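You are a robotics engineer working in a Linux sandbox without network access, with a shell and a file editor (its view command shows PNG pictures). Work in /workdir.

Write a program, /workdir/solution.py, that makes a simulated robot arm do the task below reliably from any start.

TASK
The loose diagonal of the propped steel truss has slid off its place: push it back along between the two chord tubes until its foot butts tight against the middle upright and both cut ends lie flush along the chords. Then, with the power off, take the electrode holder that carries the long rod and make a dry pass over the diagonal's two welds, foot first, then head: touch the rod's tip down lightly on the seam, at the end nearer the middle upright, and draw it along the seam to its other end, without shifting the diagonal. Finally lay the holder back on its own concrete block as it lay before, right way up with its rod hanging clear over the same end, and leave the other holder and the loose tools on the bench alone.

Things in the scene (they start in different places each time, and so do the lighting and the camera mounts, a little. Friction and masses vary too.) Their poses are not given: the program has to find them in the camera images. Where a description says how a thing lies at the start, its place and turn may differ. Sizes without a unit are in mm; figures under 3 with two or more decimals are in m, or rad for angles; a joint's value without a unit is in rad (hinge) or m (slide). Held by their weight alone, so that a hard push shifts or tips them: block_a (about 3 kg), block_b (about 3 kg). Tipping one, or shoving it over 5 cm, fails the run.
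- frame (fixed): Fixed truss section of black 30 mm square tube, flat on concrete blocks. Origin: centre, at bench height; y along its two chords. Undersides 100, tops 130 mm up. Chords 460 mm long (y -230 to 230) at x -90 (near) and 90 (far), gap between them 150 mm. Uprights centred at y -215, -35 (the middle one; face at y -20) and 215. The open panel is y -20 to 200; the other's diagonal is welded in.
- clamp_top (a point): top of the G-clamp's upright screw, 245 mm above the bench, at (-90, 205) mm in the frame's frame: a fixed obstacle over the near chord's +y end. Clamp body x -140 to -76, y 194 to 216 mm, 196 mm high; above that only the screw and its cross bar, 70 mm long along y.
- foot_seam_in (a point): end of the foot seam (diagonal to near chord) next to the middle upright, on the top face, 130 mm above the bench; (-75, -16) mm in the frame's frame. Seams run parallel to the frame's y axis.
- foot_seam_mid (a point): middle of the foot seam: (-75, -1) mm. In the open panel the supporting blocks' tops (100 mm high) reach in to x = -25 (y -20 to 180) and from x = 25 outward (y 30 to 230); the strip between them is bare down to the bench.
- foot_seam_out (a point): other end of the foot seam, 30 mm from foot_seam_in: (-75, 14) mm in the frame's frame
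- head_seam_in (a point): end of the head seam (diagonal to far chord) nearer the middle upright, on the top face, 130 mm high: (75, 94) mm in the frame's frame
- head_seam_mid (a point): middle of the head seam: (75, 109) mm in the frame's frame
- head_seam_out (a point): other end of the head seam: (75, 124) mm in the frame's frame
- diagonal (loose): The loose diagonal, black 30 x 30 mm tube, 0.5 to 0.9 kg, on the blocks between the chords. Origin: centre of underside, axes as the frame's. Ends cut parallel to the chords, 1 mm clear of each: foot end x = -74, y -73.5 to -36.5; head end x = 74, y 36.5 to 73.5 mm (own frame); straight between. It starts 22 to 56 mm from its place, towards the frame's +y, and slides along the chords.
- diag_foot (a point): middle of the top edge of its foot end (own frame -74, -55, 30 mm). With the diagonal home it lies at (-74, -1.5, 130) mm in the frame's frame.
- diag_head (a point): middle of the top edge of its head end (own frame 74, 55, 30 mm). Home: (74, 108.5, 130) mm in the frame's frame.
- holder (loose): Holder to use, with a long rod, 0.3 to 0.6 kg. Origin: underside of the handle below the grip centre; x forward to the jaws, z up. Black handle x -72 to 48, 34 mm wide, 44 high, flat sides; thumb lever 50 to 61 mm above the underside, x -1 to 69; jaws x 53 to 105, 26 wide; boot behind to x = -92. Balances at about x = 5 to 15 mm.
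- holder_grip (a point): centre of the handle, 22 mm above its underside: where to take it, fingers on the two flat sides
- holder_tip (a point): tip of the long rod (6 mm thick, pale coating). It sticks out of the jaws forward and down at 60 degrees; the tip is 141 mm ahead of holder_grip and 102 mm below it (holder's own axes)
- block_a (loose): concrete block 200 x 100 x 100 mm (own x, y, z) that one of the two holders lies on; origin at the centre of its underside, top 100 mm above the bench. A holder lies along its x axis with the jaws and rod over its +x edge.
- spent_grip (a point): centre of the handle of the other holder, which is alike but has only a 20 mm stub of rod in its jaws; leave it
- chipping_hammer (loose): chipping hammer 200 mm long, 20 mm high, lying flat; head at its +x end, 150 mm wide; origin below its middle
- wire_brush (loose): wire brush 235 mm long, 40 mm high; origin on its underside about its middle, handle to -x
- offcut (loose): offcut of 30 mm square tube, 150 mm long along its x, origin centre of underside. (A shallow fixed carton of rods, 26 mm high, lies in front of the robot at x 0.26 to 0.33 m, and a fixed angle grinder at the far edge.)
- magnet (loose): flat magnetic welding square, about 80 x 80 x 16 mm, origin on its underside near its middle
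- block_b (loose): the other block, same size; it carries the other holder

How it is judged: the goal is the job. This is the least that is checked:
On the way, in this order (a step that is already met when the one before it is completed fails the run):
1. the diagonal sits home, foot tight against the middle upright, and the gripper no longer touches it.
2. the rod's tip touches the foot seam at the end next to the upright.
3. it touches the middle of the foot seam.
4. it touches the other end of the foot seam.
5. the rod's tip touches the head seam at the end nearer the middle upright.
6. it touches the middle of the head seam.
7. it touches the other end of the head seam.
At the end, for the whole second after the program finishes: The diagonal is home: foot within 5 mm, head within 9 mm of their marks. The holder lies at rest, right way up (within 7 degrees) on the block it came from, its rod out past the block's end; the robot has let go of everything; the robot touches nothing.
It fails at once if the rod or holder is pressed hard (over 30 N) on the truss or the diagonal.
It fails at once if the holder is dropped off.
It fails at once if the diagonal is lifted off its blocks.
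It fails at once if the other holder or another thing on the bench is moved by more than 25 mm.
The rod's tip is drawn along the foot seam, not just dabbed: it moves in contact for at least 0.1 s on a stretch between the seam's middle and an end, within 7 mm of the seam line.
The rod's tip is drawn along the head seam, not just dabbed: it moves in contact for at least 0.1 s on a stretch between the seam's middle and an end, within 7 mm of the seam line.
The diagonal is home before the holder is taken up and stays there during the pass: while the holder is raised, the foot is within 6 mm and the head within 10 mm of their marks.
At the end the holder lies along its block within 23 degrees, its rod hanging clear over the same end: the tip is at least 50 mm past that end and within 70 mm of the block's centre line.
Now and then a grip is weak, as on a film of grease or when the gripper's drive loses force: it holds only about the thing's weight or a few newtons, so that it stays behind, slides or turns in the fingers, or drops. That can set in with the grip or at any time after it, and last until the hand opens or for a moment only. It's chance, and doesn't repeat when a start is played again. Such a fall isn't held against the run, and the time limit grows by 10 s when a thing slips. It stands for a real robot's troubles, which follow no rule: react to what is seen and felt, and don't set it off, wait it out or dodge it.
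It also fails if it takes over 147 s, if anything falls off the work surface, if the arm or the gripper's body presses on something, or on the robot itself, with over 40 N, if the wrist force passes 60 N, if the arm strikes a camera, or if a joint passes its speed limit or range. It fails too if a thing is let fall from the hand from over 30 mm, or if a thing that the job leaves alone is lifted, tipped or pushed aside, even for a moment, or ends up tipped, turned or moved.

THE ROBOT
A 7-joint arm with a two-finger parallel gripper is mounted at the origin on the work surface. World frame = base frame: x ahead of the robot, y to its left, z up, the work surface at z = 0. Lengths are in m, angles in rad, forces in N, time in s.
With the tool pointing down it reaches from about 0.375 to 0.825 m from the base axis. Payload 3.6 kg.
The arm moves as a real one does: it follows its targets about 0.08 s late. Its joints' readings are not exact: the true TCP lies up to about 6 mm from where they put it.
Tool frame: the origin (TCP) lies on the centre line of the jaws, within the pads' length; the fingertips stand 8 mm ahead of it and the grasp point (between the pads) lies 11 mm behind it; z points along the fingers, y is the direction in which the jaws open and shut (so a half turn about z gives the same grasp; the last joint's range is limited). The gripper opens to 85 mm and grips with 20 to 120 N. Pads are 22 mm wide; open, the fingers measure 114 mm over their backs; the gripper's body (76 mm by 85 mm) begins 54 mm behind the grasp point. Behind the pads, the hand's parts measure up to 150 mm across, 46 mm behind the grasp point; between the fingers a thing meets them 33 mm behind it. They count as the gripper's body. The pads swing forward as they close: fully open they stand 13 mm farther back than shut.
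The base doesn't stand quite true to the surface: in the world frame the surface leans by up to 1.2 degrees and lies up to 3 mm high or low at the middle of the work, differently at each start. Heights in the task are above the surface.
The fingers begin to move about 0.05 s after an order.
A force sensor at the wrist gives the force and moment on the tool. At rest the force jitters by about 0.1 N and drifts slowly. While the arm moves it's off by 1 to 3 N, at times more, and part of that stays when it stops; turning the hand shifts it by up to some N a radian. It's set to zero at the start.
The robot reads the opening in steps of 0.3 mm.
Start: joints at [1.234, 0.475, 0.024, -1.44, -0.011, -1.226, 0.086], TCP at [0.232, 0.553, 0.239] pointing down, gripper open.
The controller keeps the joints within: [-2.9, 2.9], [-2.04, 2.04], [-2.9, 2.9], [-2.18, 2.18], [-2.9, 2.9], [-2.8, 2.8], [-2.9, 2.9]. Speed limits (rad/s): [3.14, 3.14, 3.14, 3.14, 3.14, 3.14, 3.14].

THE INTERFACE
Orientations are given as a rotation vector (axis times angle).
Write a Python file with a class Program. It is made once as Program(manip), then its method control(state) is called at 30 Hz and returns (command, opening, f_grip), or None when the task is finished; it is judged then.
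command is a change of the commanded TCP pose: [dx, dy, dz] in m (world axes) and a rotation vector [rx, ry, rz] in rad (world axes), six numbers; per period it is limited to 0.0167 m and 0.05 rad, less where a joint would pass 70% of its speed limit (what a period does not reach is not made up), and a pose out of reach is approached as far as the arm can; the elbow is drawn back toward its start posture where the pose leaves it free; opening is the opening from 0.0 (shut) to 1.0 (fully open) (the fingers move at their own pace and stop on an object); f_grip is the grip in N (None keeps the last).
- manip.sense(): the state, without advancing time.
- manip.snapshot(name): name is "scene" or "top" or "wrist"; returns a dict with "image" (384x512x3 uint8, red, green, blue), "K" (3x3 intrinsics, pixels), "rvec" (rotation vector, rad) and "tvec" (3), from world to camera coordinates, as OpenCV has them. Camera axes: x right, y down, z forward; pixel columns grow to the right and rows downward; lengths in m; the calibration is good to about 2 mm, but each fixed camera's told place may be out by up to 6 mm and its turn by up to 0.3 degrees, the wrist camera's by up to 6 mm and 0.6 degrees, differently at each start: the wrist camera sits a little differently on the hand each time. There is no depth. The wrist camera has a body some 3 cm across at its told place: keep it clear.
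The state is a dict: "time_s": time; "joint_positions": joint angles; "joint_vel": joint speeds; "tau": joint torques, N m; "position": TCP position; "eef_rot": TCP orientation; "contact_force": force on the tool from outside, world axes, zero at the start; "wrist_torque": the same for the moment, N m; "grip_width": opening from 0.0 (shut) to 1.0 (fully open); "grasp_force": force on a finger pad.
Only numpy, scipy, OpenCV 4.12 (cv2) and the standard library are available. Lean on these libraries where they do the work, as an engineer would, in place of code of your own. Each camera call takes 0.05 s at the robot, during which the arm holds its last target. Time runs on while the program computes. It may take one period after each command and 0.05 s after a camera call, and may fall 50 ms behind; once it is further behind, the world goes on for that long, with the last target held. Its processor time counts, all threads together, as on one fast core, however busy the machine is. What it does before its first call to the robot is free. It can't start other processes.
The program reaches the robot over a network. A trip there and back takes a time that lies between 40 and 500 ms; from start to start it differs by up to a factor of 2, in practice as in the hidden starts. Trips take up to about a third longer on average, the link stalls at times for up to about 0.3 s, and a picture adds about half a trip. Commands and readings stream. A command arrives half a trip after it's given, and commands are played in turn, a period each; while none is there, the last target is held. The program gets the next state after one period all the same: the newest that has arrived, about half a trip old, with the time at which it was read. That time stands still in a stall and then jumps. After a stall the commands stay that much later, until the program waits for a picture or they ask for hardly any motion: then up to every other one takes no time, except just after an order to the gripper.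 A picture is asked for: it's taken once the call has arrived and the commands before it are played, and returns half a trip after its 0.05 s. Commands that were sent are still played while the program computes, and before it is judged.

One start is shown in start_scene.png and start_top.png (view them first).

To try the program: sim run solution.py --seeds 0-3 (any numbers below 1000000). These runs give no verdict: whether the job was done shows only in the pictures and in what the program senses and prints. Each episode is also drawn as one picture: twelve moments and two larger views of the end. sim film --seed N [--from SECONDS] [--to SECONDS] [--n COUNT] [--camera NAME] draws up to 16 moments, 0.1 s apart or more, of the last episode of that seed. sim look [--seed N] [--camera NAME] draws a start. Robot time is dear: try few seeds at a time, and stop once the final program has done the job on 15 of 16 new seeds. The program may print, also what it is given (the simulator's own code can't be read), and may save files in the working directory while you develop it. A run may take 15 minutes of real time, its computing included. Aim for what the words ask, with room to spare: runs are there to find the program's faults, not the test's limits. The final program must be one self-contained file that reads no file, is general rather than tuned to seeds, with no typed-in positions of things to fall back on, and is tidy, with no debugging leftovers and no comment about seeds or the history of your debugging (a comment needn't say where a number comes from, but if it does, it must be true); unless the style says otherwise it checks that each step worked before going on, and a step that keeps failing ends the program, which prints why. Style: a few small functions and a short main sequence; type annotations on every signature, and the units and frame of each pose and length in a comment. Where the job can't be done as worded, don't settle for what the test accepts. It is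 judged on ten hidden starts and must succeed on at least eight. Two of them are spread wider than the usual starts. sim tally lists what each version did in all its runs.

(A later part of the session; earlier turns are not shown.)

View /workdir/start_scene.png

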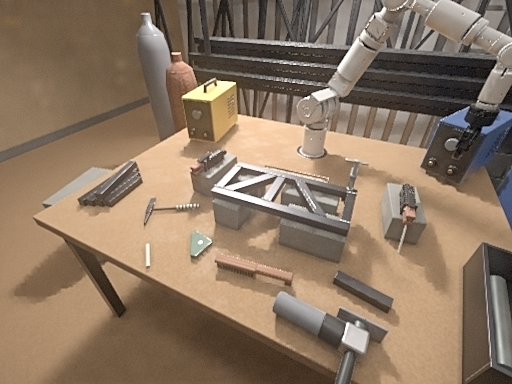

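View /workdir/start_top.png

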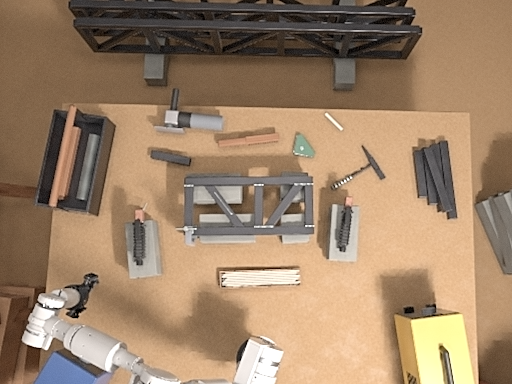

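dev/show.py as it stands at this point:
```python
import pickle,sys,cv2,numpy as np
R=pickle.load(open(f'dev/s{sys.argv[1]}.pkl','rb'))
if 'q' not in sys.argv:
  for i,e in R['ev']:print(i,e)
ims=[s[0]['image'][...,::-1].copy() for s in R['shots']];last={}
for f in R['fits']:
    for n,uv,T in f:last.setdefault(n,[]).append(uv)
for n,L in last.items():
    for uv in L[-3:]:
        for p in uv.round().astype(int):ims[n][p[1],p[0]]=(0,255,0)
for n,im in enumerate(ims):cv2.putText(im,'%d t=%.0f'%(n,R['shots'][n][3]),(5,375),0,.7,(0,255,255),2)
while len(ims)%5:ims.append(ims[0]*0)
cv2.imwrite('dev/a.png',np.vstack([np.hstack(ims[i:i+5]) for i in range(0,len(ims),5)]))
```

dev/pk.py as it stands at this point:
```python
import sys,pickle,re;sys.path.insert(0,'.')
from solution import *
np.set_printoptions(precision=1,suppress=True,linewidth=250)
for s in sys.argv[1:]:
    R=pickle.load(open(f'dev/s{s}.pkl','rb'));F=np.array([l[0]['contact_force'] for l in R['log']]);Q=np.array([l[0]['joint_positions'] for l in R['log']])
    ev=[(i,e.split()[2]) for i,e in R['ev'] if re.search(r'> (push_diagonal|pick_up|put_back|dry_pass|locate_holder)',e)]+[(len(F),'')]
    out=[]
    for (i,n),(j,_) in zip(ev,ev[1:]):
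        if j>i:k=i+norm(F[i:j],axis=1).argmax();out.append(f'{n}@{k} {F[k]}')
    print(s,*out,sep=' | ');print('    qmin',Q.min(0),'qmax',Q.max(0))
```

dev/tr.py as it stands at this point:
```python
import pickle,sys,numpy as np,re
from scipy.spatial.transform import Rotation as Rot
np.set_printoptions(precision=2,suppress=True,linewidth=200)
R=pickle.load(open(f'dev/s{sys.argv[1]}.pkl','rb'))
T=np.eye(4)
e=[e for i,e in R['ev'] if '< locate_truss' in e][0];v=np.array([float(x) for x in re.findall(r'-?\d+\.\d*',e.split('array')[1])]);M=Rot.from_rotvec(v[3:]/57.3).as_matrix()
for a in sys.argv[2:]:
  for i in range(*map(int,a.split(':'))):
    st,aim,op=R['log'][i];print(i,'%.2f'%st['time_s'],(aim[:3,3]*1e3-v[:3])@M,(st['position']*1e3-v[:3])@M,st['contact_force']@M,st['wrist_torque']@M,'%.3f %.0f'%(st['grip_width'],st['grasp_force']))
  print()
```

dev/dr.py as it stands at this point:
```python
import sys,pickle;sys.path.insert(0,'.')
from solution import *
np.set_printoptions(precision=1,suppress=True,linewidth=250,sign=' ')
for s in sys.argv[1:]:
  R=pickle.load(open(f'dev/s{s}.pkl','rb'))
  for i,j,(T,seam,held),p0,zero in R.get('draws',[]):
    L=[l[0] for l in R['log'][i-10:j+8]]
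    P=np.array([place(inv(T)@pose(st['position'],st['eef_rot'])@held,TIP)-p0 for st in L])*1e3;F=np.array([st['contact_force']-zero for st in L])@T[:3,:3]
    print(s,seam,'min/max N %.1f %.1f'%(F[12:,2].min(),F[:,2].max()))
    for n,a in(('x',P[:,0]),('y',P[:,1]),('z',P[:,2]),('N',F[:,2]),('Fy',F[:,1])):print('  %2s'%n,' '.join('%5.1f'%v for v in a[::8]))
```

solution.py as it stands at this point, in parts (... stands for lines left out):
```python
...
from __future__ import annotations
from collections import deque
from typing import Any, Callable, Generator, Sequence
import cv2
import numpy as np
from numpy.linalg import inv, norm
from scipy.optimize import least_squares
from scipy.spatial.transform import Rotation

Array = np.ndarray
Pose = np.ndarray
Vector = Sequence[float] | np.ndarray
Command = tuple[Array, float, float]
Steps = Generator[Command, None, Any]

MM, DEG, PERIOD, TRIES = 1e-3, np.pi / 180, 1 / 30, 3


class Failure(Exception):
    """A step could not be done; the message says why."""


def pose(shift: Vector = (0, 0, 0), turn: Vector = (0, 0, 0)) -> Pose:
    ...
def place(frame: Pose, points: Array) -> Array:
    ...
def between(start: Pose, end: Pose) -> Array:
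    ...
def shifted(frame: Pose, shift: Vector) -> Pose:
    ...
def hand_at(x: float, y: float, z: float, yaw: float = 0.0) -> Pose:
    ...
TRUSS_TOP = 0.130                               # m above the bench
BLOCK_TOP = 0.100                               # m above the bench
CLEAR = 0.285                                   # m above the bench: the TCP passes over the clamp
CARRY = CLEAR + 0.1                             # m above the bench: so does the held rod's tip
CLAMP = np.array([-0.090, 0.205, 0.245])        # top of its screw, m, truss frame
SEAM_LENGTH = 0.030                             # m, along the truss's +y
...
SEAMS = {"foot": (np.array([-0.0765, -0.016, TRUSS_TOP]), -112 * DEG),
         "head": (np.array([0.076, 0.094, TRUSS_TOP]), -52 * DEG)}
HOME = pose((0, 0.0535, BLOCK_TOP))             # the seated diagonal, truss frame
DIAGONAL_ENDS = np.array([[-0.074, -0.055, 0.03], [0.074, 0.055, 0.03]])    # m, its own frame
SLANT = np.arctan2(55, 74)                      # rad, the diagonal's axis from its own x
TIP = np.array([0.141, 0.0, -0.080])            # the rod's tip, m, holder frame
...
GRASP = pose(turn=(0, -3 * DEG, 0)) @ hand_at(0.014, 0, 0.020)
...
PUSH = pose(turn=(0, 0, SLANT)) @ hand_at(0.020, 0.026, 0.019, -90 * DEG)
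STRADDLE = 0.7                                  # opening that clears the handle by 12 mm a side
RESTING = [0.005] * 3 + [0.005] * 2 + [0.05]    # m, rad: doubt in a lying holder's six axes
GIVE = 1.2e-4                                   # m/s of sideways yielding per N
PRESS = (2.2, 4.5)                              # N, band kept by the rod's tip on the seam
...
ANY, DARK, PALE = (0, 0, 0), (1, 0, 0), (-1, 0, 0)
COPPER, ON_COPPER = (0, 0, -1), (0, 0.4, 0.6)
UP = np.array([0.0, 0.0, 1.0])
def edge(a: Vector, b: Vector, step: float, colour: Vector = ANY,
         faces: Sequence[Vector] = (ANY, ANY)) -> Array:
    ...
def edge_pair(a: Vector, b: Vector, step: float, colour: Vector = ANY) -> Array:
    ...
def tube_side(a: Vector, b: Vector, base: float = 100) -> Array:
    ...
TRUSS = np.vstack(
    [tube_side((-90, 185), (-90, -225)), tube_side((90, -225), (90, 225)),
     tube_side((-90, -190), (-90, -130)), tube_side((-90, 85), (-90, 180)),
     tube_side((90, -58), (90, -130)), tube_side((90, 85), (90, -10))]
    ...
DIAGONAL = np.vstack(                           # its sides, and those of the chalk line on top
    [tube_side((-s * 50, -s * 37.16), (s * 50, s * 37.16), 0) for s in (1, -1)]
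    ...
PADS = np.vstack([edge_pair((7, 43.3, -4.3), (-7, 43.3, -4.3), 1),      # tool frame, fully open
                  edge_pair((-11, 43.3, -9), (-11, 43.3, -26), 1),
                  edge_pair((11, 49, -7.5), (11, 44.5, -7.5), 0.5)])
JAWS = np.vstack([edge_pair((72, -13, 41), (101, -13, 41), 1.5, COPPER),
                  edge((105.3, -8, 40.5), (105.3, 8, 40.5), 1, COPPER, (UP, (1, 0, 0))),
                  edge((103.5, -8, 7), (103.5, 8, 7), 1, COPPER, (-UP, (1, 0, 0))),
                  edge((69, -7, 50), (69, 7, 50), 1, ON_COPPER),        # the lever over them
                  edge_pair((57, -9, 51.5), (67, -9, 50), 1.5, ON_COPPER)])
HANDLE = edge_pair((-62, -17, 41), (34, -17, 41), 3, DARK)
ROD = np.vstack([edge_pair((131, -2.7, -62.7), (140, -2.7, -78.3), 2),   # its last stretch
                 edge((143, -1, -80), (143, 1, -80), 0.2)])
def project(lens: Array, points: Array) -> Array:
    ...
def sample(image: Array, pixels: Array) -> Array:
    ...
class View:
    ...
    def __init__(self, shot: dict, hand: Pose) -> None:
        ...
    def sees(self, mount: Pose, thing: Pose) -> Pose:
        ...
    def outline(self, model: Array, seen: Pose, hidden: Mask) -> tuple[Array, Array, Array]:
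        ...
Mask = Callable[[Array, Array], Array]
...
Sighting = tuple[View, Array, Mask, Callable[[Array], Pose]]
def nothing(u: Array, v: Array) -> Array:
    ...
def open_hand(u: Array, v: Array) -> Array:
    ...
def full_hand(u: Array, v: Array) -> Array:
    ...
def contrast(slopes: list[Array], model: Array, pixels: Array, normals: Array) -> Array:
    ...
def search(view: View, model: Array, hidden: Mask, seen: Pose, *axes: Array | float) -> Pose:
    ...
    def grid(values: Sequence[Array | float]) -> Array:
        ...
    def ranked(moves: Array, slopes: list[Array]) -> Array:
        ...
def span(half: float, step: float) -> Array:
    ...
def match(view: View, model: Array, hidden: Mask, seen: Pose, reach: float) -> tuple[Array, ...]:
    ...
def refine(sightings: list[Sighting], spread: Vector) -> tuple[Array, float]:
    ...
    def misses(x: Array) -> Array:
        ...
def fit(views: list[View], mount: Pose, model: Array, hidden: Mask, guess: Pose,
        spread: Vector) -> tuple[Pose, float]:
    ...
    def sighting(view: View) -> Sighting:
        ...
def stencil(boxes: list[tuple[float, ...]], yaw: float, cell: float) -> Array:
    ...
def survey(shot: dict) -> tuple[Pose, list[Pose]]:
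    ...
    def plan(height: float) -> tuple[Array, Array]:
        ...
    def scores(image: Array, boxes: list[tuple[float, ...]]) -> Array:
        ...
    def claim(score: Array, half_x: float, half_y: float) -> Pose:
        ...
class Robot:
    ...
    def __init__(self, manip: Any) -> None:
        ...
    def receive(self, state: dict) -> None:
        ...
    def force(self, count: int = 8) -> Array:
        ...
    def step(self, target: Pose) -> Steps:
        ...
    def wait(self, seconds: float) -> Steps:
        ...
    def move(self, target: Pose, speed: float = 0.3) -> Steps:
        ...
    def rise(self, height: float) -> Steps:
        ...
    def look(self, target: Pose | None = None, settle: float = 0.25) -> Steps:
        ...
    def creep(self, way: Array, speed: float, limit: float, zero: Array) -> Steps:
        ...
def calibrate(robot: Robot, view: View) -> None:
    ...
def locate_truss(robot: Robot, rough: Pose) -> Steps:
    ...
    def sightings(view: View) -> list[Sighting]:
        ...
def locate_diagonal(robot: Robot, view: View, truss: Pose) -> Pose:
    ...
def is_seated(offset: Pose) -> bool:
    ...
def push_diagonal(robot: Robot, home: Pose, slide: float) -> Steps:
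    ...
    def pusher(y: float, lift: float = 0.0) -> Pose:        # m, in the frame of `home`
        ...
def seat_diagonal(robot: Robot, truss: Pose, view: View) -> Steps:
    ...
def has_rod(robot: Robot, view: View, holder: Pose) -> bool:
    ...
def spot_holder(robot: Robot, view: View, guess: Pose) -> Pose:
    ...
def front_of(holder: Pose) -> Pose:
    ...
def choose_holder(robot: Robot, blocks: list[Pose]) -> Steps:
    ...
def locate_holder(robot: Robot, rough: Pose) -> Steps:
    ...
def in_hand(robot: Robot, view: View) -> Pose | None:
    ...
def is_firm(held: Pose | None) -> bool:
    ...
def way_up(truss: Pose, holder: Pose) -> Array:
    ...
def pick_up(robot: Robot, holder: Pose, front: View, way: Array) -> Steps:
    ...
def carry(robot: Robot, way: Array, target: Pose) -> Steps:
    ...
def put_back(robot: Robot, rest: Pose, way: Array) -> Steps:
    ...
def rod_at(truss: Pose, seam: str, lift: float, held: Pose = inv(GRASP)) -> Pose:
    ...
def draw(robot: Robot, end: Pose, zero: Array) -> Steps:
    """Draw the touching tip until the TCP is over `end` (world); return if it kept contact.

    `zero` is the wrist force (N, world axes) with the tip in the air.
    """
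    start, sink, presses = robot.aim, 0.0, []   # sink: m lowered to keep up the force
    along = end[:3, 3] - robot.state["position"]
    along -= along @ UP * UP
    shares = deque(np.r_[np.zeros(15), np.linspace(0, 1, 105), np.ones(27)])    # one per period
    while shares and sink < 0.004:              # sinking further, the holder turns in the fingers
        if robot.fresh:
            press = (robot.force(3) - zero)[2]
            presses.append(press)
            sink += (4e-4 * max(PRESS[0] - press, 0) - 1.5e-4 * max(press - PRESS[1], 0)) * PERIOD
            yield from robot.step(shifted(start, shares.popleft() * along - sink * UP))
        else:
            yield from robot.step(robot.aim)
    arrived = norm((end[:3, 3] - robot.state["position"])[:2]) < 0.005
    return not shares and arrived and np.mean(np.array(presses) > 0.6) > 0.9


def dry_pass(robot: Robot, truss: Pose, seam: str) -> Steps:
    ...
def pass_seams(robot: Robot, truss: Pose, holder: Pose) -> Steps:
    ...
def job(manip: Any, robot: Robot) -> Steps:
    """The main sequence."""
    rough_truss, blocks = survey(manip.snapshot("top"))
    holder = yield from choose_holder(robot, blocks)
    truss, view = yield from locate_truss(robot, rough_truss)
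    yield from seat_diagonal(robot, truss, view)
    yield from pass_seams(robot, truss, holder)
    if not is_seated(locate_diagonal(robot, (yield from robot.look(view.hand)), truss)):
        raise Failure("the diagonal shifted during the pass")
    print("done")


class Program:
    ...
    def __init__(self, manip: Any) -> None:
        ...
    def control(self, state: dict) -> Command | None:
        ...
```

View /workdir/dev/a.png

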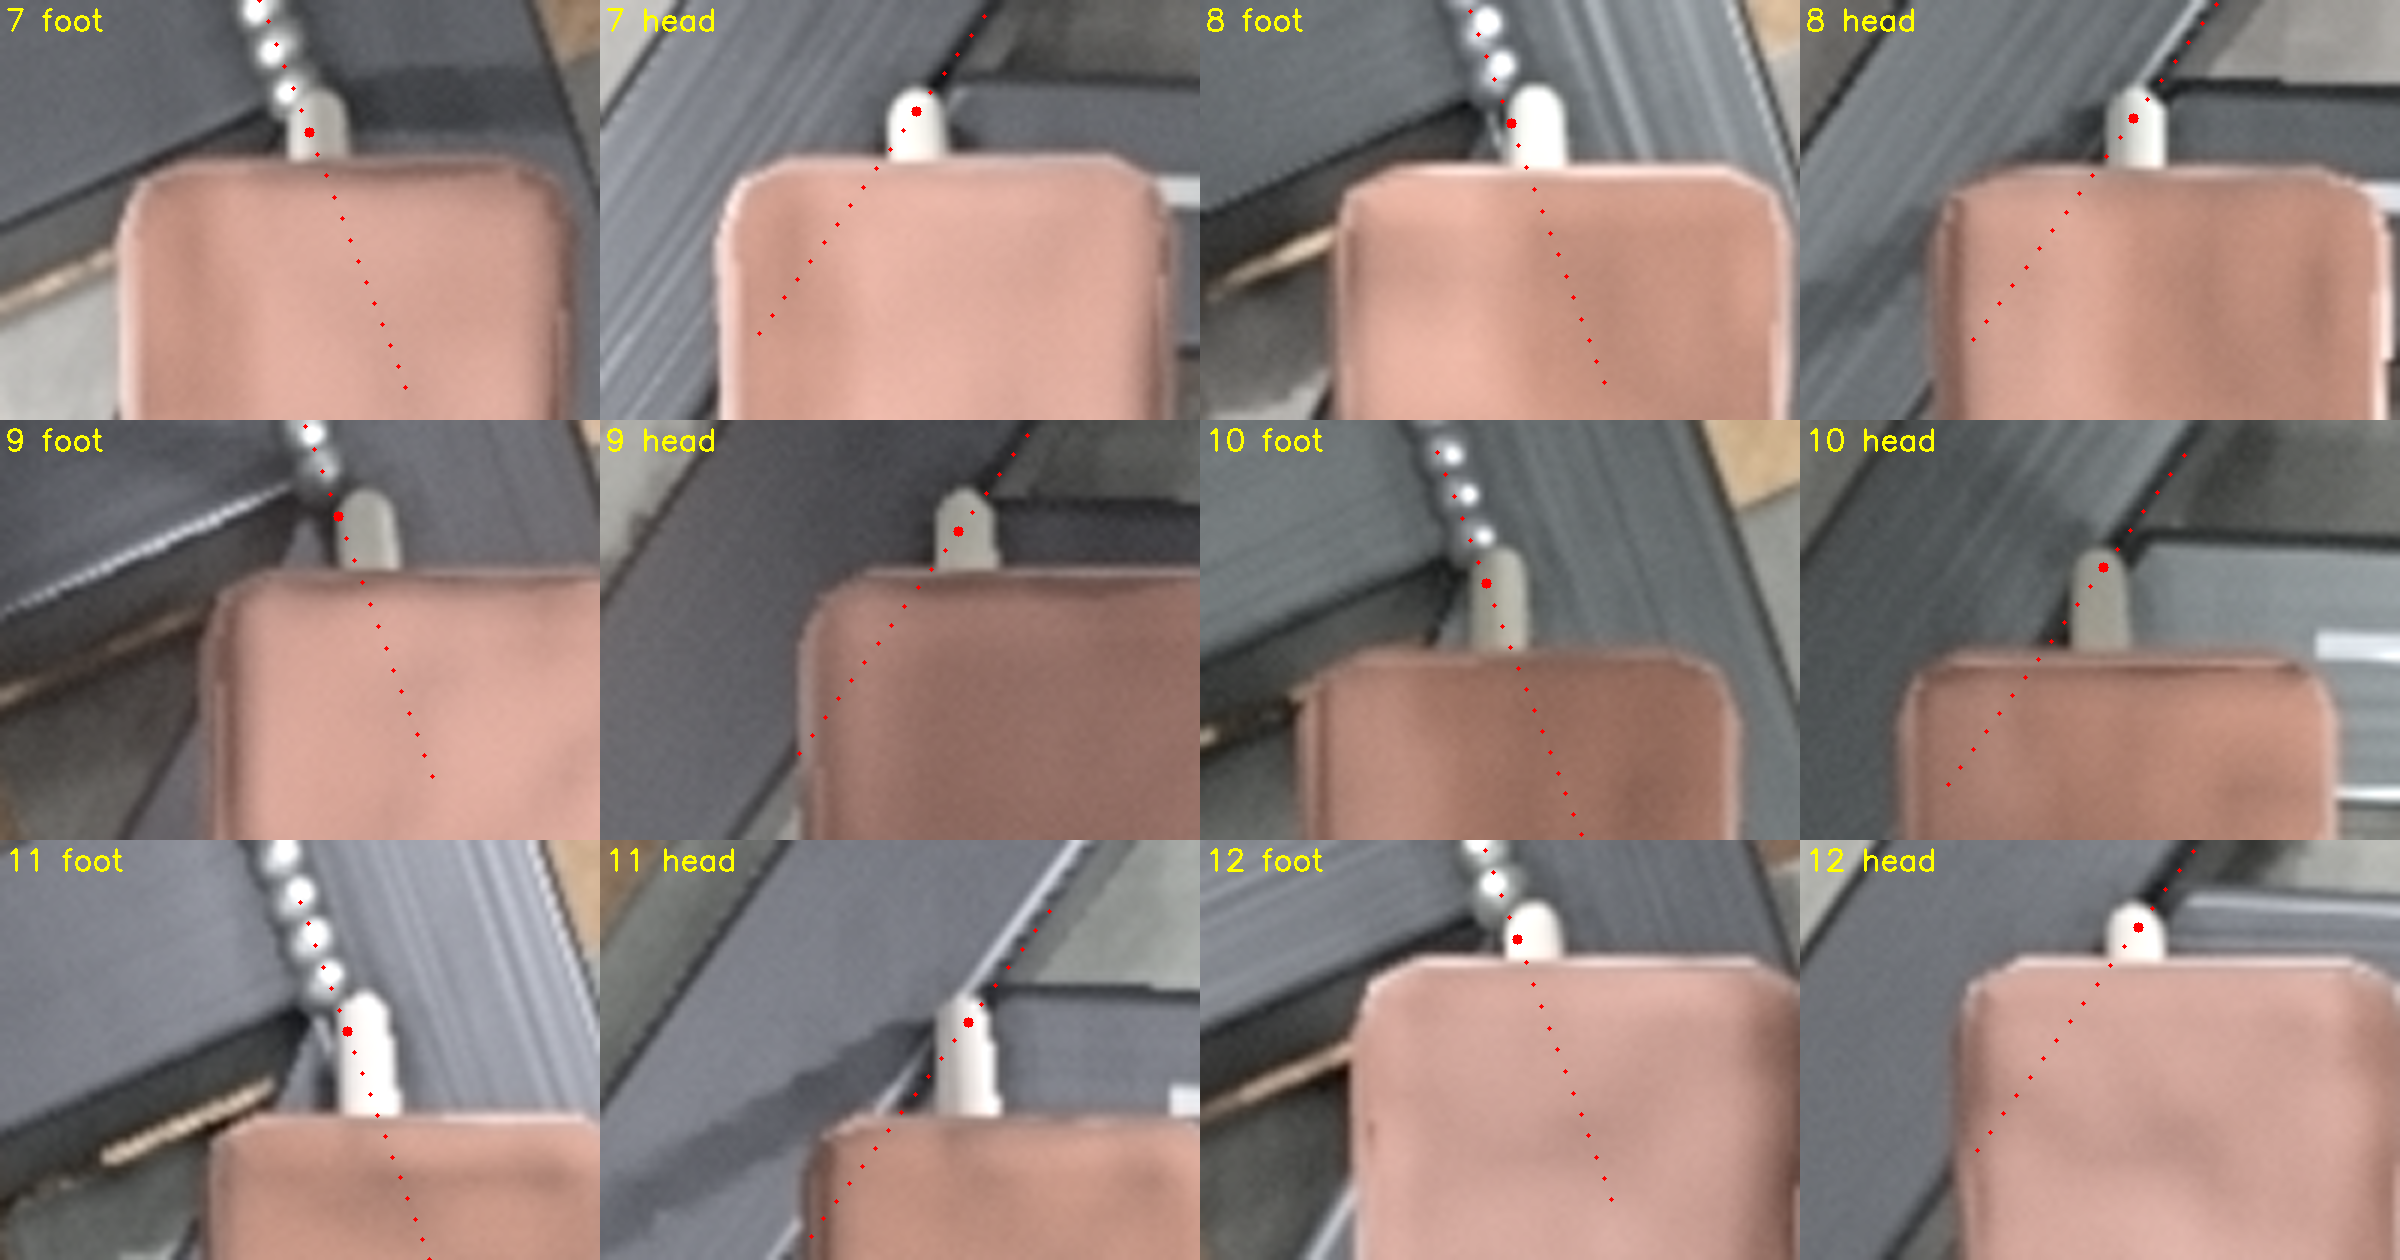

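```bash
cd /workdir; mk(){ cat solution.py dev/hook.py > dbg.py; cat >> dbg.py <<E
MODE="$1";LOOSE=$2;TICKS=$3
E
cat >> dbg.py <<'E'
_Q=Program
class Program(_Q):
    n=0
    def control(s,st):
        r=super().control(st)
        if r is None: return r
        picks=sum('> pick_up' in e for _,e in REC['ev']);done=sum('< pick_up' in e for _,e in REC['ev'])
        if MODE=='behind' and picks==1 and r[1]==0: return r[0],LOOSE,20.
        if MODE=='fly' and done==1 and s.robot.aim[2,3]>0.38 and s.n<TICKS+25:
            s.n+=1
            if s.n>25: return r[0],LOOSE,20.
        return r
E
}; mk behind 0.405 0; bash dev/go2.sh 7 | grep -v -E "drawn|dev/r|printed"; python3 dev/show.py 7 | grep -E "in_hand|< pick|< put|< locate_h" | cut -c1-140; cp dev/a.png dev/b.png;  mk fly 0.405 2; bash dev/go2.sh 12 | grep -v -E "drawn|dev/r|printed"; python3 dev/show.py 12 | grep -E "in_hand|< pick|< put|< locate_h" | cut -c1-140; python3 dev/pk.py 7 12
```

```text
seed 7: stopped at 34.37 s: the force at the wrist passed 60 N (34.37 s, 1.47 s of it while the program computed)
  peaks (forces smoothed over 0.04 s; joint_speed as a share of its limit): {'wrist_N': 60.2, 'joint_speed': 0.39}
1 run
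582 24.7 < locate_holder [353.73 400.89 103.64  -0.03  -0.45 -10.73]
707 30.3 in_hand (array([ 0.25,  0.08, -2.47,  0.07, -0.33, -0.02]), array([ 0.71,  0.12, -1.65]))
707 30.3 < pick_up (array([353.85, 401.32, 103.19,   0.74,  -1.03, -10.67]), np.True_)
863 36.2 in_hand (array([ 0.17,  0.14, -1.7 , -0.  , -0.39, -0.06]), array([ 0.72, -0.02, -0.74]))
1199 49.0 in_hand (array([ 0.2 ,  0.16, -1.93,  0.06, -0.35, -0.04]), array([ 0.68,  0.14, -1.07]))
1249 51.4 in_hand (array([ 0.15,  0.02, -1.75,  0.15, -0.37,  0.06]), array([ 0.67,  0.36, -0.83]))
1580 63.9 in_hand (array([ 0.13,  0.13, -1.75,  0.21, -0.38,  0.02]), array([ 0.66,  0.46, -0.82]))
1657 67.2 in_hand (array([ 0.28, -0.  , -2.31,  0.07, -0.31,  0.08]), array([ 0.72,  0.29, -1.54]))
1834 74.7 < put_back None
1859 75.5 < locate_holder [353.76 402.36 102.7    0.74  -1.22 -10.58]
seed 12: ran (115.39 s, 3.2 s of it while the program computed)
  peaks (forces smoothed over 0.04 s; joint_speed as a share of its limit): {'wrist_N': 18.04, 'joint_speed': 0.39}
    gripping the holder again; seams left: ['foot', 'head']
    done
1 run
565 25.0 < locate_holder [475.07 382.03  99.02   0.05  -0.81   3.34]
694 30.9 in_hand (array([-0.16,  0.11, -3.46,  0.02, -0.19, -0.01]), array([ 0.11,  0.12, -2.98]))
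694 30.9 < pick_up (array([475.11, 381.51,  95.15,  -0.58,  -1.34,   3.33]), np.True_)
836 36.7 in_hand (array([ -0.28,  -0.07, -19.98,  -0.02,  -0.61,   0.28]), array([  0.55,   0.6 , -18.48]))
934 40.9 in_hand (array([ -0.34,   0.02, -19.94,   0.01,  -0.54,   0.04]), array([  0.4 ,   0.14, -18.62]))
979 43.4 in_hand (array([ -0.41,   0.06, -19.94,  -0.08,  -0.57,  -0.06]), array([  0.38,  -0.19, -18.53]))
1256 54.2 < put_back None
1282 55.1 < locate_holder [474.46 382.12  95.48  -0.56  -1.6    3.23]
1409 61.0 in_hand (array([ 1.8 , -0.03, -1.95,  0.08, -0.28,  0.12]), array([ 2.19,  0.38, -1.26]))
1409 61.0 < pick_up (array([474.57, 381.8 ,  94.3 ,  -0.84,  -1.44,   3.2 ]), np.True_)
1552 66.5 in_hand (array([ 1.99,  0.04, -2.39,  0.13, -0.39,  0.35]), array([ 2.52,  1.08, -1.43]))
1587 68.7 in_hand (array([0.79, 0.05, 1.21, 0.1 , 1.06, 0.26]), array([-0.71,  0.83, -1.37]))
1926 81.9 in_hand (array([ 0.82, -0.01,  1.03,  0.1 ,  1.02,  0.3 ]), array([-0.63,  0.85, -1.47]))
1976 84.3 in_hand (array([ 0.89, -0.01,  0.53,  0.07,  1.04,  0.22]), array([-0.59,  0.61, -2.02]))
2319 97.4 in_hand (array([0.9 , 0.05, 0.35, 0.08, 1.01, 0.16]), array([-0.54,  0.57, -2.12]))
2398 101.0 in_hand (array([0.85, 0.12, 0.5 , 0.03, 0.99, 0.01]), array([-0.55,  0.2 , -1.92]))
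2598 109.4 < put_back None
2625 110.3 < locate_holder [474.66 385.09  97.19  -0.56  -1.63   3.52]
7 | push_diagonal@476 [ 2.1 15.6 -0.9] | locate_holder@552 [-0.2 -6.4  0.5] | pick_up@682 [-8.  -7.9  6.8] | dry_pass@857 [-3.6 -0.5 -6.2] | dry_pass@1579 [ 0.3 -3.8 -6.1] | put_back@1804 [-5.1 -4.5  8.5] | locate_holder@1908 [-1.8 -3.8 -0.3]
    qmin [ 0.4  0.2 -0.2 -1.8 -0.2 -1.7  0.1] qmax [ 1.2  0.7  0.2 -0.9  0.1 -0.8  2.6]
12 | push_diagonal@462 [ 0.5 19.4  0.1] | locate_holder@561 [-1.5  2.9  0.8] | pick_up@677 [-4.5 -2.4 17.3] | put_back@1227 [-4.  -0.9  7.7] | locate_holder@1279 [-1.6  2.3  0.5] | pick_up@1386 [-8.7 -3.6 20. ] | dry_pass@1576 [ 1.  -0.5 -6. ] | dry_pass@2388 [ 0.9 -0.3 -6.1] | put_back@2569 [-4.4 -1.1  9.2] | locate_holder@2622 [-2.3  2.7  0.6]
    qmin [ 0.3  0.4 -0.3 -1.7 -0.2 -1.6  0.1] qmax [ 1.2  0.6  0.3 -1.   0.1 -0.9  2.5]
```

```bash
cd /workdir; sim film --seed 7 --from 28.5 --to 34.4 --n 12 --camera wrist; python3 dev/tr.py 12 985:1260:15 | cut -c1-130; ls -t pics | head -3
```

```bash
cd /workdir; sed -n '/^def in_hand/,/^# ---.*dry pass/p' solution.py
```

```text
picture: /workdir/pics/part_0_7.png
985 44.38 [-113.42  328.96  151.92] [-114.32  333.32  164.28] [ 0.22  0.76 -3.47] [-0.02  0.04 -0.  ] 0.364 122
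1000 44.94 [-113.24  327.77  148.56] [-112.79  333.34  161.58] [ 0.14  1.28 -2.12] [0.01 0.   0.  ] 0.364 122
1015 46.23 [-113.76  327.04  147.24] [-113.45  327.45  147.97] [ 0.31  0.8  -3.55] [-0.02  0.03  0.  ] 0.364 122
1030 46.71 [-113.77  327.04  146.24] [-113.3   327.61  147.77] [ 0.2   0.44 -3.2 ] [-0.04  0.03  0.01] 0.364 122
1045 47.22 [-113.78  327.05  145.64] [-113.3   327.62  147.01] [-0.25  0.82 -3.22] [-0.03  0.03  0.  ] 0.364 122
1060 47.73 [-113.8   327.06  144.71] [-113.31  327.6   146.21] [-0.02  0.95 -3.28] [-0.03  0.04  0.  ] 0.364 122
1075 48.21 [-113.81  327.06  143.77] [-113.32  327.6   145.5 ] [-0.09  0.9  -3.26] [-0.03  0.02  0.  ] 0.364 122
1090 48.73 [-113.83  327.06  142.77] [-113.35  327.64  144.51] [ 0.05  0.78 -3.17] [-0.04  0.03  0.  ] 0.364 122
1105 49.23 [-113.84  327.08  141.77] [-113.35  327.61  143.54] [ 0.23  0.75 -3.09] [-0.04  0.03  0.  ] 0.364 122
1120 49.73 [-113.86  327.08  140.91] [-113.37  327.63  142.53] [-0.22  0.81 -2.94] [-0.03  0.03  0.01] 0.364 122
1135 50.22 [-113.87  327.09  140.11] [-113.4   327.64  141.67] [-0.16  0.84 -3.25] [-0.03  0.03  0.01] 0.364 122
1150 50.72 [-113.88  327.11  139.11] [-113.36  327.66  140.8 ] [ 0.06  1.01 -3.25] [-0.04  0.02  0.01] 0.364 122
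1165 51.23 [-113.9   327.11  138.11] [-113.27  327.85  139.72] [-0.14  0.78 -2.98] [-0.03  0.02 -0.01] 0.364 122
1180 51.73 [-113.92  327.11  137.11] [-113.13  328.08  138.97] [-0.05  0.72 -3.22] [-0.03  0.02  0.02] 0.364 122
1195 52.23 [-113.93  327.12  136.11] [-112.95  328.32  138.11] [-0.16  0.9  -3.14] [-0.04  0.02  0.01] 0.364 122
1210 52.74 [-113.95  327.12  135.17] [-113.42  327.74  136.72] [-0.15  0.72 -2.35] [-0.04  0.06  0.02] 0.364 122
1225 53.24 [-113.95  327.12  135.04] [-113.46  327.78  136.48] [-3.57 -1.46  7.1 ] [-0.35  0.45 -0.01] 0.364 124
1240 53.72 [-115.41  340.22  203.32] [-113.23  327.72  135.38] [-0.19  0.84  0.24] [-0.02  0.03  0.02] 0.701 0
1255 54.19 [-117.23  356.62  288.82] [-114.82  331.32  162.88] [-0.45  0.51 -1.2 ] [-0.05  0.02  0.01] 0.701 0

part_0_7.png
film_23_12.png
film_22_7.png
```

```text
def in_hand(robot: Robot, view: View) -> Pose | None:
    """Pose of the holder in the tool frame, or None if the hand does not show it."""
    pivot = pose(GRASP[:3, 3])                  # holder frame; a slipping holder turns about it
    model = np.vstack([JAWS, ROD])
    model[:, 0] -= pivot[:3, 3]
    gripped = view.hand @ inv(GRASP) @ pivot
    slip = search(view, model, nothing, view.sees(robot.mount, gripped), span(0.018, 0.002),
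                  0, np.arange(-0.02, 0.005, 0.002), 0, span(30 * DEG, 2 * DEG), 0)
    spread = [0.003, 0.001, 0.0015, 0.004, 0.02, 0.004]
    still, moved = (fit([view], robot.mount, model, nothing, gripped @ start, spread)
                    for start in (np.eye(4), slip))
    found, share = moved if moved[1] > still[1] + 0.1 else still
    if share < 0.4 or robot.state["grip_width"] < 0.1:
        return None
    return inv(view.hand) @ found @ inv(pivot)


def is_firm(held: Pose | None) -> bool:
    """Whether a holder at `held` (tool frame) still sits where it was gripped."""
    return held is not None and norm(place(GRASP @ held, TIP) - TIP) < 0.007


def way_up(truss: Pose, holder: Pose) -> Array:
    """Path (m per m of height, world) off a lying holder: up, leaning away from a clamp close by."""
    x, y, _ = place(inv(holder) @ truss, CLAMP)
    crowded = -0.1 < x < 0.22 and abs(y) < 0.14
    return UP - 0.2 * crowded * np.sign(y) * holder[:3, 1]


def pick_up(robot: Robot, holder: Pose, front: View, way: Array) -> Steps:
    """Come down `way` (world), grip the holder at `holder` (world; seen in `front`) and lift it.

    Returns the world pose it lay at and whether it came along.
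    """
    yield from robot.move(shifted(holder @ GRASP, (CLEAR - BLOCK_TOP - GRASP[2, 3]) * way))
    robot.opening = STRADDLE
    close = yield from robot.look(shifted(holder @ GRASP, 0.045 * way), 0.4)
    holder, _ = fit([front, close], robot.mount, np.vstack([JAWS, HANDLE, ROD]), open_hand,
                    holder, RESTING)
    yield from robot.move(holder @ GRASP, 0.08)
    robot.opening = 0.0
    yield from robot.wait(0.6)
    yield from robot.move(shifted(robot.aim, 0.015 * UP), 0.04)
    return holder, is_firm(in_hand(robot, (yield from robot.look())))


def carry(robot: Robot, way: Array, target: Pose) -> Steps:
    """Raise the holder along `way` (world) and take it to over the TCP pose `target` (world)."""
    reach = 0.72                                # m from the base axis, at that height
    for end in (shifted(robot.aim, (CARRY - robot.aim[2, 3]) * way), target.copy()):
        end[:3, 3] = *end[:2, 3] * min(1, reach / norm(end[:2, 3])), CARRY
        yield from robot.move(end, 0.25)


def put_back(robot: Robot, rest: Pose, way: Array) -> Steps:
    """Lower the holder level onto its block at `rest` (world), let go, leave along `way` (world)."""
    held = in_hand(robot, (yield from robot.look()))
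    if held is not None and not is_firm(held):
        held = in_hand(robot, (yield from robot.look(shifted(rest @ inv(held), 0.025 * way))))
    if held is not None:
        lift, grasp = (0.0045, GRASP) if is_firm(held) else (0.009, inv(held))
        yield from robot.look(shifted(rest @ grasp, lift * UP), 0.4)
        yield from robot.wait(0.25)
        yield from robot.creep(-(lift + 0.010) * UP, 0.002, 1.5, robot.force())
    robot.opening = STRADDLE
    yield from robot.wait(0.5)
    yield from robot.move(shifted(robot.aim, max(CLEAR - robot.aim[2, 3], 0) * way))
    robot.opening = 1.0


# ---------------------------------------------------------------- the dry pass
```

View /workdir/pics/part_0_7.png

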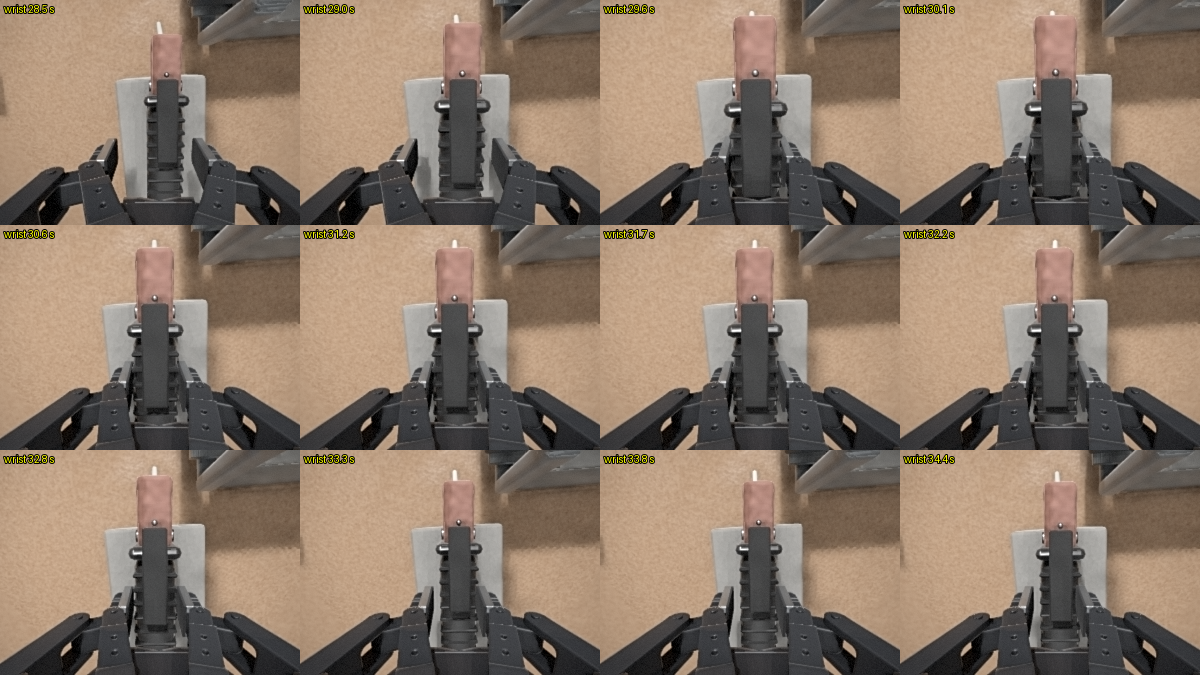

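```bash
cd /workdir; python3 - <<'E'
s=open('solution.py').read()
def rep(a,b,new):
    global s
    i=s.index(a);j=s.index(b,i);s=s[:i]+new+s[j:]
rep("def in_hand(","def is_firm(",'''def in_hand(robot: Robot, view: View) -> Pose | None:
    """Pose of the holder in the tool frame, or None if the fingers have shut on nothing."""
    if robot.state["grip_width"] < 0.1:
        return None
    pivot = pose(GRASP[:3, 3])                  # holder frame; a slipping holder turns about it
    model = np.vstack([JAWS, ROD])
    model[:, 0] -= pivot[:3, 3]
    gripped, spread = view.hand @ inv(GRASP) @ pivot, [0.003, 0.001, 0.0015, 0.004, 0.02, 0.004]
    found, share = fit([view], robot.mount, model, nothing, gripped, spread)
    if share < 0.85:
        slip = search(view, model, nothing, view.sees(robot.mount, gripped), span(0.018, 0.002),
                      0, span(0.024, 0.002) - 0.02, 0, span(40 * DEG, 2 * DEG), 0)
        moved = fit([view], robot.mount, model, nothing, gripped @ slip, spread)
        found, share = moved if moved[1] > share + 0.1 else (found, share)
    if share < 0.3:
        raise Failure("the holder hangs in the fingers in a way the camera cannot make out")
    return inv(view.hand) @ found @ inv(pivot)


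''')
rep("def put_back(","    robot.opening = STRADDLE\n    yield from robot.wait(0.5)",'''def put_back(robot: Robot, rest: Pose, way: Array) -> Steps:
    """Lower the holder level onto its block at `rest` (world), let go, leave along `way` (world)."""
    def height() -> float:                      # m above the block; 0 with nothing in the hand
        return 0.0 if held is None else (inv(rest) @ robot.aim @ held)[2, 3]

    held = in_hand(robot, (yield from robot.look()))
    for lift in (0.005,) if is_firm(held) else (0.025, 0.009):      # m
        if height() > lift + 0.008:
            hand = rest @ (GRASP if is_firm(held) else inv(held))
            held = in_hand(robot, (yield from robot.look(shifted(hand, lift * way), 0.4)))
    if is_firm(held) or height() > 0.004:       # else it has stayed, or slid back, on the block
        yield from robot.wait(0.25)
        if not (yield from robot.creep(-(height() + 0.012) * UP, 0.002, 1.5, robot.force())):
            print("the block was not felt under the holder")
''')
open('solution.py','w').write(s)
E
cat > dev/inject.sh <<'E'
cd /workdir; cat solution.py dev/hook.py > dbg.py; echo "MODE='$1';LOOSE=$2;TICKS=$3" >> dbg.py
cat >> dbg.py <<'P'
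_Q=Program
class Program(_Q):
    n=0
    def control(s,st):
        r=super().control(st)
        if r is None: return r
        picks=sum('> pick_up' in e for _,e in REC['ev']);done=sum('< pick_up' in e for _,e in REC['ev'])
        if MODE=='behind' and picks==1 and r[1]==0: return r[0],LOOSE,20.
        if MODE=='fly' and done==1 and s.robot.aim[2,3]>0.38 and s.n<TICKS+25:
            s.n+=1
            if s.n>25: return r[0],LOOSE,20.
        if MODE=='draw' and sum('> draw' in e for _,e in REC['ev'])==2 and s.n<TICKS+50:
            s.n+=1
            if s.n>50: return r[0],LOOSE,20.
        return r
P
rm -f dev/s$4.pkl; bash dev/go2.sh $4 | grep -v -E "drawn|dev/r|printed"; python3 dev/show.py $4 | grep -E "in_hand|< pick|< put|< locate_h|< draw" | cut -c1-140; python3 dev/pk.py $4 | head -1
E
bash dev/inject.sh behind 0.405 0 7; bash dev/inject.sh draw 0.40 2 5
```

```text
seed 7: ran (92.06 s, 2.84 s of it while the program computed)
  peaks (forces smoothed over 0.04 s; joint_speed as a share of its limit): {'wrist_N': 17.64, 'joint_speed': 0.39}
    gripping the holder again; seams left: ['foot', 'head']
    done
1 run
579 24.7 < locate_holder [353.53 400.91 101.94  -0.02  -0.32 -10.73]
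704 30.3 in_hand (array([  2.03,   0.08, -17.5 ,  -0.93,  -0.57,  -0.29]), array([  2.81,  -1.93, -16.09]))
704 30.3 < pick_up (array([353.71, 401.33, 103.39,   0.7 ,  -0.84, -10.73]), np.False_)
712 31.4 in_hand (array([  1.73,   0.52, -17.31,  -0.09,  -0.27,  -0.06]), array([  2.1 ,   0.25, -16.65]))
755 33.8 < put_back None
782 34.7 < locate_holder [354.05 402.36 103.83   0.68  -1.15 -10.14]
909 40.3 in_hand (array([ 1.75, -0.02, -1.62,  0.04, -0.15, -0.06]), array([ 1.95, -0.11, -1.26]))
909 40.3 < pick_up (array([354.25, 402.38, 102.81,   0.84,  -1.3 , -10.1 ]), np.True_)
1040 45.2 in_hand (array([ 1.67,  0.04, -0.92, -0.  , -0.15, -0.07]), array([ 1.88, -0.13, -0.56]))
1074 47.5 in_hand (array([ 1.71,  0.02, -0.77,  0.07, -0.14, -0.09]), array([ 1.9 , -0.1 , -0.42]))
1414 60.0 < draw True
1432 60.5 in_hand (array([ 1.75,  0.02, -1.01,  0.09, -0.13, -0.09]), array([ 1.93, -0.06, -0.69]))
1482 62.9 in_hand (array([ 1.68, -0.03, -0.91,  0.12, -0.18,  0.03]), array([ 1.92,  0.2 , -0.47]))
1793 74.7 < draw True
1811 75.3 in_hand (array([ 1.58, -0.13,  0.69,  0.11,  0.01,  0.13]), array([1.56, 0.34, 0.67]))
1890 78.8 in_hand (array([ 1.88,  0.02, -1.81,  0.03, -0.16, -0.01]), array([ 2.1 ,  0.05, -1.42]))
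1944 81.2 in_hand (array([ 1.75, -0.  , -1.65,  0.06, -0.17, -0.05]), array([ 2.  , -0.04, -1.22]))
2087 86.6 < put_back None
2113 87.5 < locate_holder [354.39 403.8  103.14   0.68  -1.15 -10.78]
7 | push_diagonal@475 [ 3.  15.5 -1. ] | locate_holder@549 [-0.5 -5.9  0.8] | pick_up@679 [-2.  -9.   6.3] | put_back@710 [-0.8 -2.9 -1.2] | locate_holder@757 [-2.5 -1.7 -0.3] | pick_up@886 [ 0.1 -1.8 11.1] | dry_pass@1074 [-1.8 -1.9 -6.1] | dry_pass@1875 [-1.  -3.4 -5.8] | put_back@2057 [-3.8 -4.6  7.7] | locate_holder@2159 [-0.9 -4.5 -0.6]
seed 5: ran (140.16 s, 5.82 s of it while the program computed)
  peaks (forces smoothed over 0.04 s; joint_speed as a share of its limit): {'wrist_N': 21.54, 'joint_speed': 0.46}
    gripping the holder again; seams left: ['head']
    done
1 run
609 27.4 < locate_holder [ 398.18 -303.54   93.63   -0.01   -0.22   -8.4 ]
735 33.5 in_hand (array([-0.34, -0.1 ,  1.67,  0.05,  0.96,  0.06]), array([-1.69,  0.13, -0.67]))
735 33.5 < pick_up (array([ 398.17, -303.5 ,   90.62,    0.67,   -0.57,   -8.34]), np.True_)
895 40.2 in_hand (array([-0.48, -0.06,  2.53,  0.09,  0.98,  0.06]), array([-1.87,  0.22,  0.13]))
930 42.6 in_hand (array([ 0.64, -0.34,  0.29, -0.11, -0.37,  0.12]), array([ 1.16, -0.21,  1.2 ]))
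1222 54.6 < draw True
1240 55.2 in_hand (array([ 0.75, -0.51, -0.28,  0.04, -0.41,  0.22]), array([1.31, 0.07, 0.73]))
1289 58.0 in_hand (array([ 0.66, -0.28, -0.69,  0.03, -0.51,  0.03]), array([ 1.37, -0.15,  0.57]))
1639 71.9 < draw False
1657 72.4 in_hand (array([ 1.62, -0.31, -9.12,  0.03, -5.15,  0.09]), array([ 8.24, -0.06,  3.87]))
1819 79.1 in_hand (array([ 0.75, -0.15, -7.29,  0.05, -4.16,  0.1 ]), array([6.18, 0.15, 3.15]))
1874 82.2 in_hand (array([-0.92, -0.33, -7.08,  0.06, -1.59,  0.01]), array([ 1.25, -0.22, -3.13]))
1926 85.2 < put_back None
1951 86.1 < locate_holder [ 397.77 -303.67   92.27    0.64   -0.85   -8.19]
2077 92.2 in_hand (array([-0.44, -0.1 ,  1.22,  0.08,  1.08,  0.08]), array([-1.98,  0.21, -1.43]))
2077 92.2 < pick_up (array([ 397.78, -303.65,   91.07,    1.28,   -0.67,   -8.22]), np.True_)
2255 99.3 in_hand (array([ 1.76, -0.27, -3.53, -0.13, -1.81,  0.02]), array([ 4.21, -0.41,  0.95]))
2290 101.9 in_hand (array([ 0.58, -0.25, -0.67, -0.17, -0.44, -0.05]), array([ 1.18, -0.62,  0.4 ]))
2629 115.5 < draw True
2647 116.0 in_hand (array([ 0.57, -0.19, -0.9 , -0.18, -0.47, -0.05]), array([ 1.22, -0.56,  0.25]))
2809 122.7 in_hand (array([-0.3 , -0.07,  1.07,  0.03,  1.  ,  0.03]), array([-1.72,  0.05, -1.38]))
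2864 125.8 in_hand (array([ 0.67, -0.28, -1.62, -0.1 , -0.32,  0.09]), array([ 1.12, -0.19, -0.82]))
3027 132.5 < put_back None
3052 133.3 < locate_holder [ 398.1  -303.67   92.68    0.65   -0.71   -8.4 ]
5 | push_diagonal@472 [ 4.1 17.8 -1.7] | locate_holder@582 [ 3.6 -0.4 -2.4] | pick_up@717 [ 0.6 -1.3 16.7] | dry_pass@1113 [ 3.5 -4.   3.2] | dry_pass@1556 [ 1.1 -0.9 -9. ] | put_back@1899 [ 3.6  1.  22.1] | locate_holder@1934 [ 2.5 -0.2 -0.8] | pick_up@2062 [ 0.5 -0.2 17.2] | dry_pass@2733 [-6.2 -6.1 -2.8] | put_back@3000 [-2.2  3.5 15.1] | locate_holder@3105 [-0.3 -5.9  0.6]
```

```bash
cd /workdir; python3 - <<'E'
s=open('solution.py').read()
def rep(a,b,new):
    global s
    i=s.index(a);j=s.index(b,i);s=s[:i]+new+s[j:]
rep("    gripped, spread = view.hand","    if share < 0.3:",'''    gripped = view.hand @ inv(GRASP) @ pivot
    found, share = fit([view], robot.mount, model, nothing, gripped,
                       [0.003, 0.001, 0.001, 0.004, 0.004, 0.004])
    if share < 0.8:
        slip = search(view, model[::2], nothing, view.sees(robot.mount, gripped), span(0.018, 0.002),
                      0, span(0.024, 0.002) - 0.02, 0, span(40 * DEG, 2 * DEG), 0)
        moved = fit([view], robot.mount, model, nothing, gripped @ slip,
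                    [0.003, 0.001, 0.002, 0.004, 0.02, 0.004])
        found, share = moved if moved[1] > share + 0.15 else (found, share)
''')
rep("def is_firm(","def way_up(",'''def is_firm(held: Pose | None) -> bool:
    """Whether a holder at `held` (tool frame) still has its grip and tip where they belong."""
    if held is None:
        return False
    marks = np.array([GRASP[:3, 3], TIP])       # m, holder frame
    return bool((norm(place(GRASP @ held, marks) - marks, axis=1) < [0.006, 0.007]).all())


''')
s=s.replace("""    for lift in (0.005,) if is_firm(held) else (0.025, 0.009):      # m
""","""    firm = is_firm(held)
    for lift in (0.005,) if firm else (0.025, 0.009):       # m
""").replace("(GRASP if is_firm(held) else inv(held))","(GRASP if firm else inv(held))").replace("    if is_firm(held) or height() > 0.004:       #","    if firm or height() > 0.004:                #")
s=s.replace("np.zeros(15), np.linspace(0, 1, 105), np.ones(27)","np.zeros(12), np.linspace(0, 1, 90), np.ones(27)")
s=s.replace("""    if not is_seated(locate_diagonal(robot, (yield from robot.look(view.hand)), truss)):
        raise Failure("the diagonal shifted during the pass")
""","""    if robot.state["time_s"] > TIME_LIMIT - 10:
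        print("no time is left for a last look at the diagonal")
    elif not is_seated(locate_diagonal(robot, (yield from robot.look(view.hand)), truss)):
        raise Failure("the diagonal shifted during the pass")
""")
s=s.replace("MM, DEG, PERIOD, TRIES = 1e-3, np.pi / 180, 1 / 30, 3","MM, DEG = 1e-3, np.pi / 180\nPERIOD, TIME_LIMIT = 1 / 30, 147                # s\nTRIES = 3")
open('solution.py','w').write(s)
E
cat > dev/ih2.py <<'E'
import sys,pickle,time;sys.path.insert(0,'.')
from solution import *
np.set_printoptions(precision=1,suppress=True,linewidth=250)
class RB: state={'grip_width':.38}
for s in sys.argv[1:]:
    R=pickle.load(open(f'dev/s{s}.pkl','rb'));rb=RB();rb.mount=R['mount'];out=[]
    for sh,hand,i,t in R['shots']:
        if i>0 and R['log'][min(i,len(R['log'])-1)][2]==0:
            h=in_hand(rb,View(sh,hand));g=GRASP@h;d=(place(g,TIP)-TIP)*1e3
            out.append('%.0fs x%.1f z%.1f p%.1f%s'%(t,d[0],d[2],np.degrees(g[0,2]),'' if is_firm(h) else ' SLIP'))
    print(s,*out,sep=' | ')
E
python3 dev/ih2.py 5 7 8 9 10 11 12
```

```text
5 | 34s x1.0 z0.0 p-0.3 | 40s x0.3 z0.7 p-0.0 | 43s x1.1 z1.2 p-0.3 | 45s x1.1 z1.3 p-0.3 | 55s x1.2 z0.8 p-0.4 | 58s x1.2 z0.9 p-0.4 | 60s x1.2 z0.5 p-0.4 | 72s x8.4 z3.9 p-5.2 SLIP | 79s x7.8 z3.6 p-4.9 SLIP | 82s x1.4 z-3.4 p-1.6 SLIP | 92s x0.9 z-0.6 p-0.2 | 99s x0.7 z0.3 p-0.2 | 102s x1.0 z0.5 p-0.4 | 104s x1.1 z0.3 p-0.4 | 116s x1.0 z0.4 p-0.4 | 123s x0.9 z-0.5 p-0.2 | 126s x0.8 z-0.7 p-0.2
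7 | 30s x2.8 z-16.1 p-0.6 SLIP | 40s x1.9 z-1.1 p-0.1 | 45s x1.8 z-0.5 p-0.1 | 47s x1.9 z-0.4 p-0.1 | 49s x1.8 z-0.7 p-0.1 | 61s x1.9 z-0.6 p-0.1 | 63s x1.9 z-0.3 p-0.1 | 65s x1.8 z-0.3 p-0.2 | 75s x1.6 z0.5 p-0.0 | 79s x2.0 z-1.3 p-0.1 | 81s x1.9 z-1.1 p-0.1
8 | 31s x1.0 z-1.2 p-0.2 | 37s x1.4 z-0.1 p-0.3 | 39s x1.4 z-0.3 p-0.3 | 49s x1.4 z-0.5 p-0.3 | 52s x1.4 z-0.6 p-0.3 | 54s x1.1 z0.3 p-0.2 | 65s x1.3 z-0.0 p-0.3 | 71s x1.0 z-1.2 p-0.2 | 73s x1.0 z-1.0 p-0.2
9 | 32s x0.8 z-1.8 p-0.2 | 38s x0.9 z-1.0 p-0.4 | 39s x0.6 z-0.5 p-0.2 | 49s x0.8 z-1.1 p-0.3 | 51s x1.0 z-1.9 p-0.4 | 53s x1.0 z-1.8 p-0.4 | 63s x0.9 z-1.8 p-0.3 | 68s x0.7 z-1.3 p-0.3 | 71s x0.8 z-1.9 p-0.2
10 | 33s x0.0 z-1.4 p-0.0 | 39s x0.4 z-0.5 p-0.1 | 41s x-0.0 z-0.7 p0.1 | 50s x0.0 z-1.0 p0.0 | 53s x-0.1 z-0.8 p0.1 | 54s x-0.2 z-0.7 p0.1 | 65s x-0.1 z-1.0 p0.1 | 69s x-0.0 z-2.1 p0.0 | 72s x-0.2 z-1.6 p0.1
11 | 34s x-1.1 z-1.2 p0.0 | 41s x-0.6 z-0.7 p-0.2 | 42s x-0.5 z-0.7 p-0.2 | 51s x-0.4 z-1.1 p-0.2 | 53s x-0.7 z-0.2 p-0.2 | 55s x-0.7 z-0.6 p-0.1 | 67s x-0.7 z-0.3 p-0.1 | 70s x-0.8 z-1.7 p-0.1 | 73s x-1.0 z-1.1 p-0.0
12 | 31s x-0.0 z-2.7 p-0.1 | 37s x0.6 z-18.6 p-0.6 SLIP | 41s x0.4 z-18.6 p-0.5 SLIP | 43s x0.4 z-18.5 p-0.6 SLIP | 45s x0.3 z-18.6 p-0.5 SLIP | 61s x2.1 z-1.1 p-0.2 | 67s x2.3 z-1.2 p-0.3 | 69s x2.2 z-0.5 p-0.3 | 71s x2.3 z-0.8 p-0.3 | 82s x2.2 z-0.5 p-0.3 | 84s x0.1 z-1.9 p0.7 | 86s x2.5 z-1.6 p-0.3 | 97s x-0.0 z-2.1 p0.8 | 101s x0.7 z-1.6 p0.4 | 104s x1.8 z-1.2 p-0.1
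```

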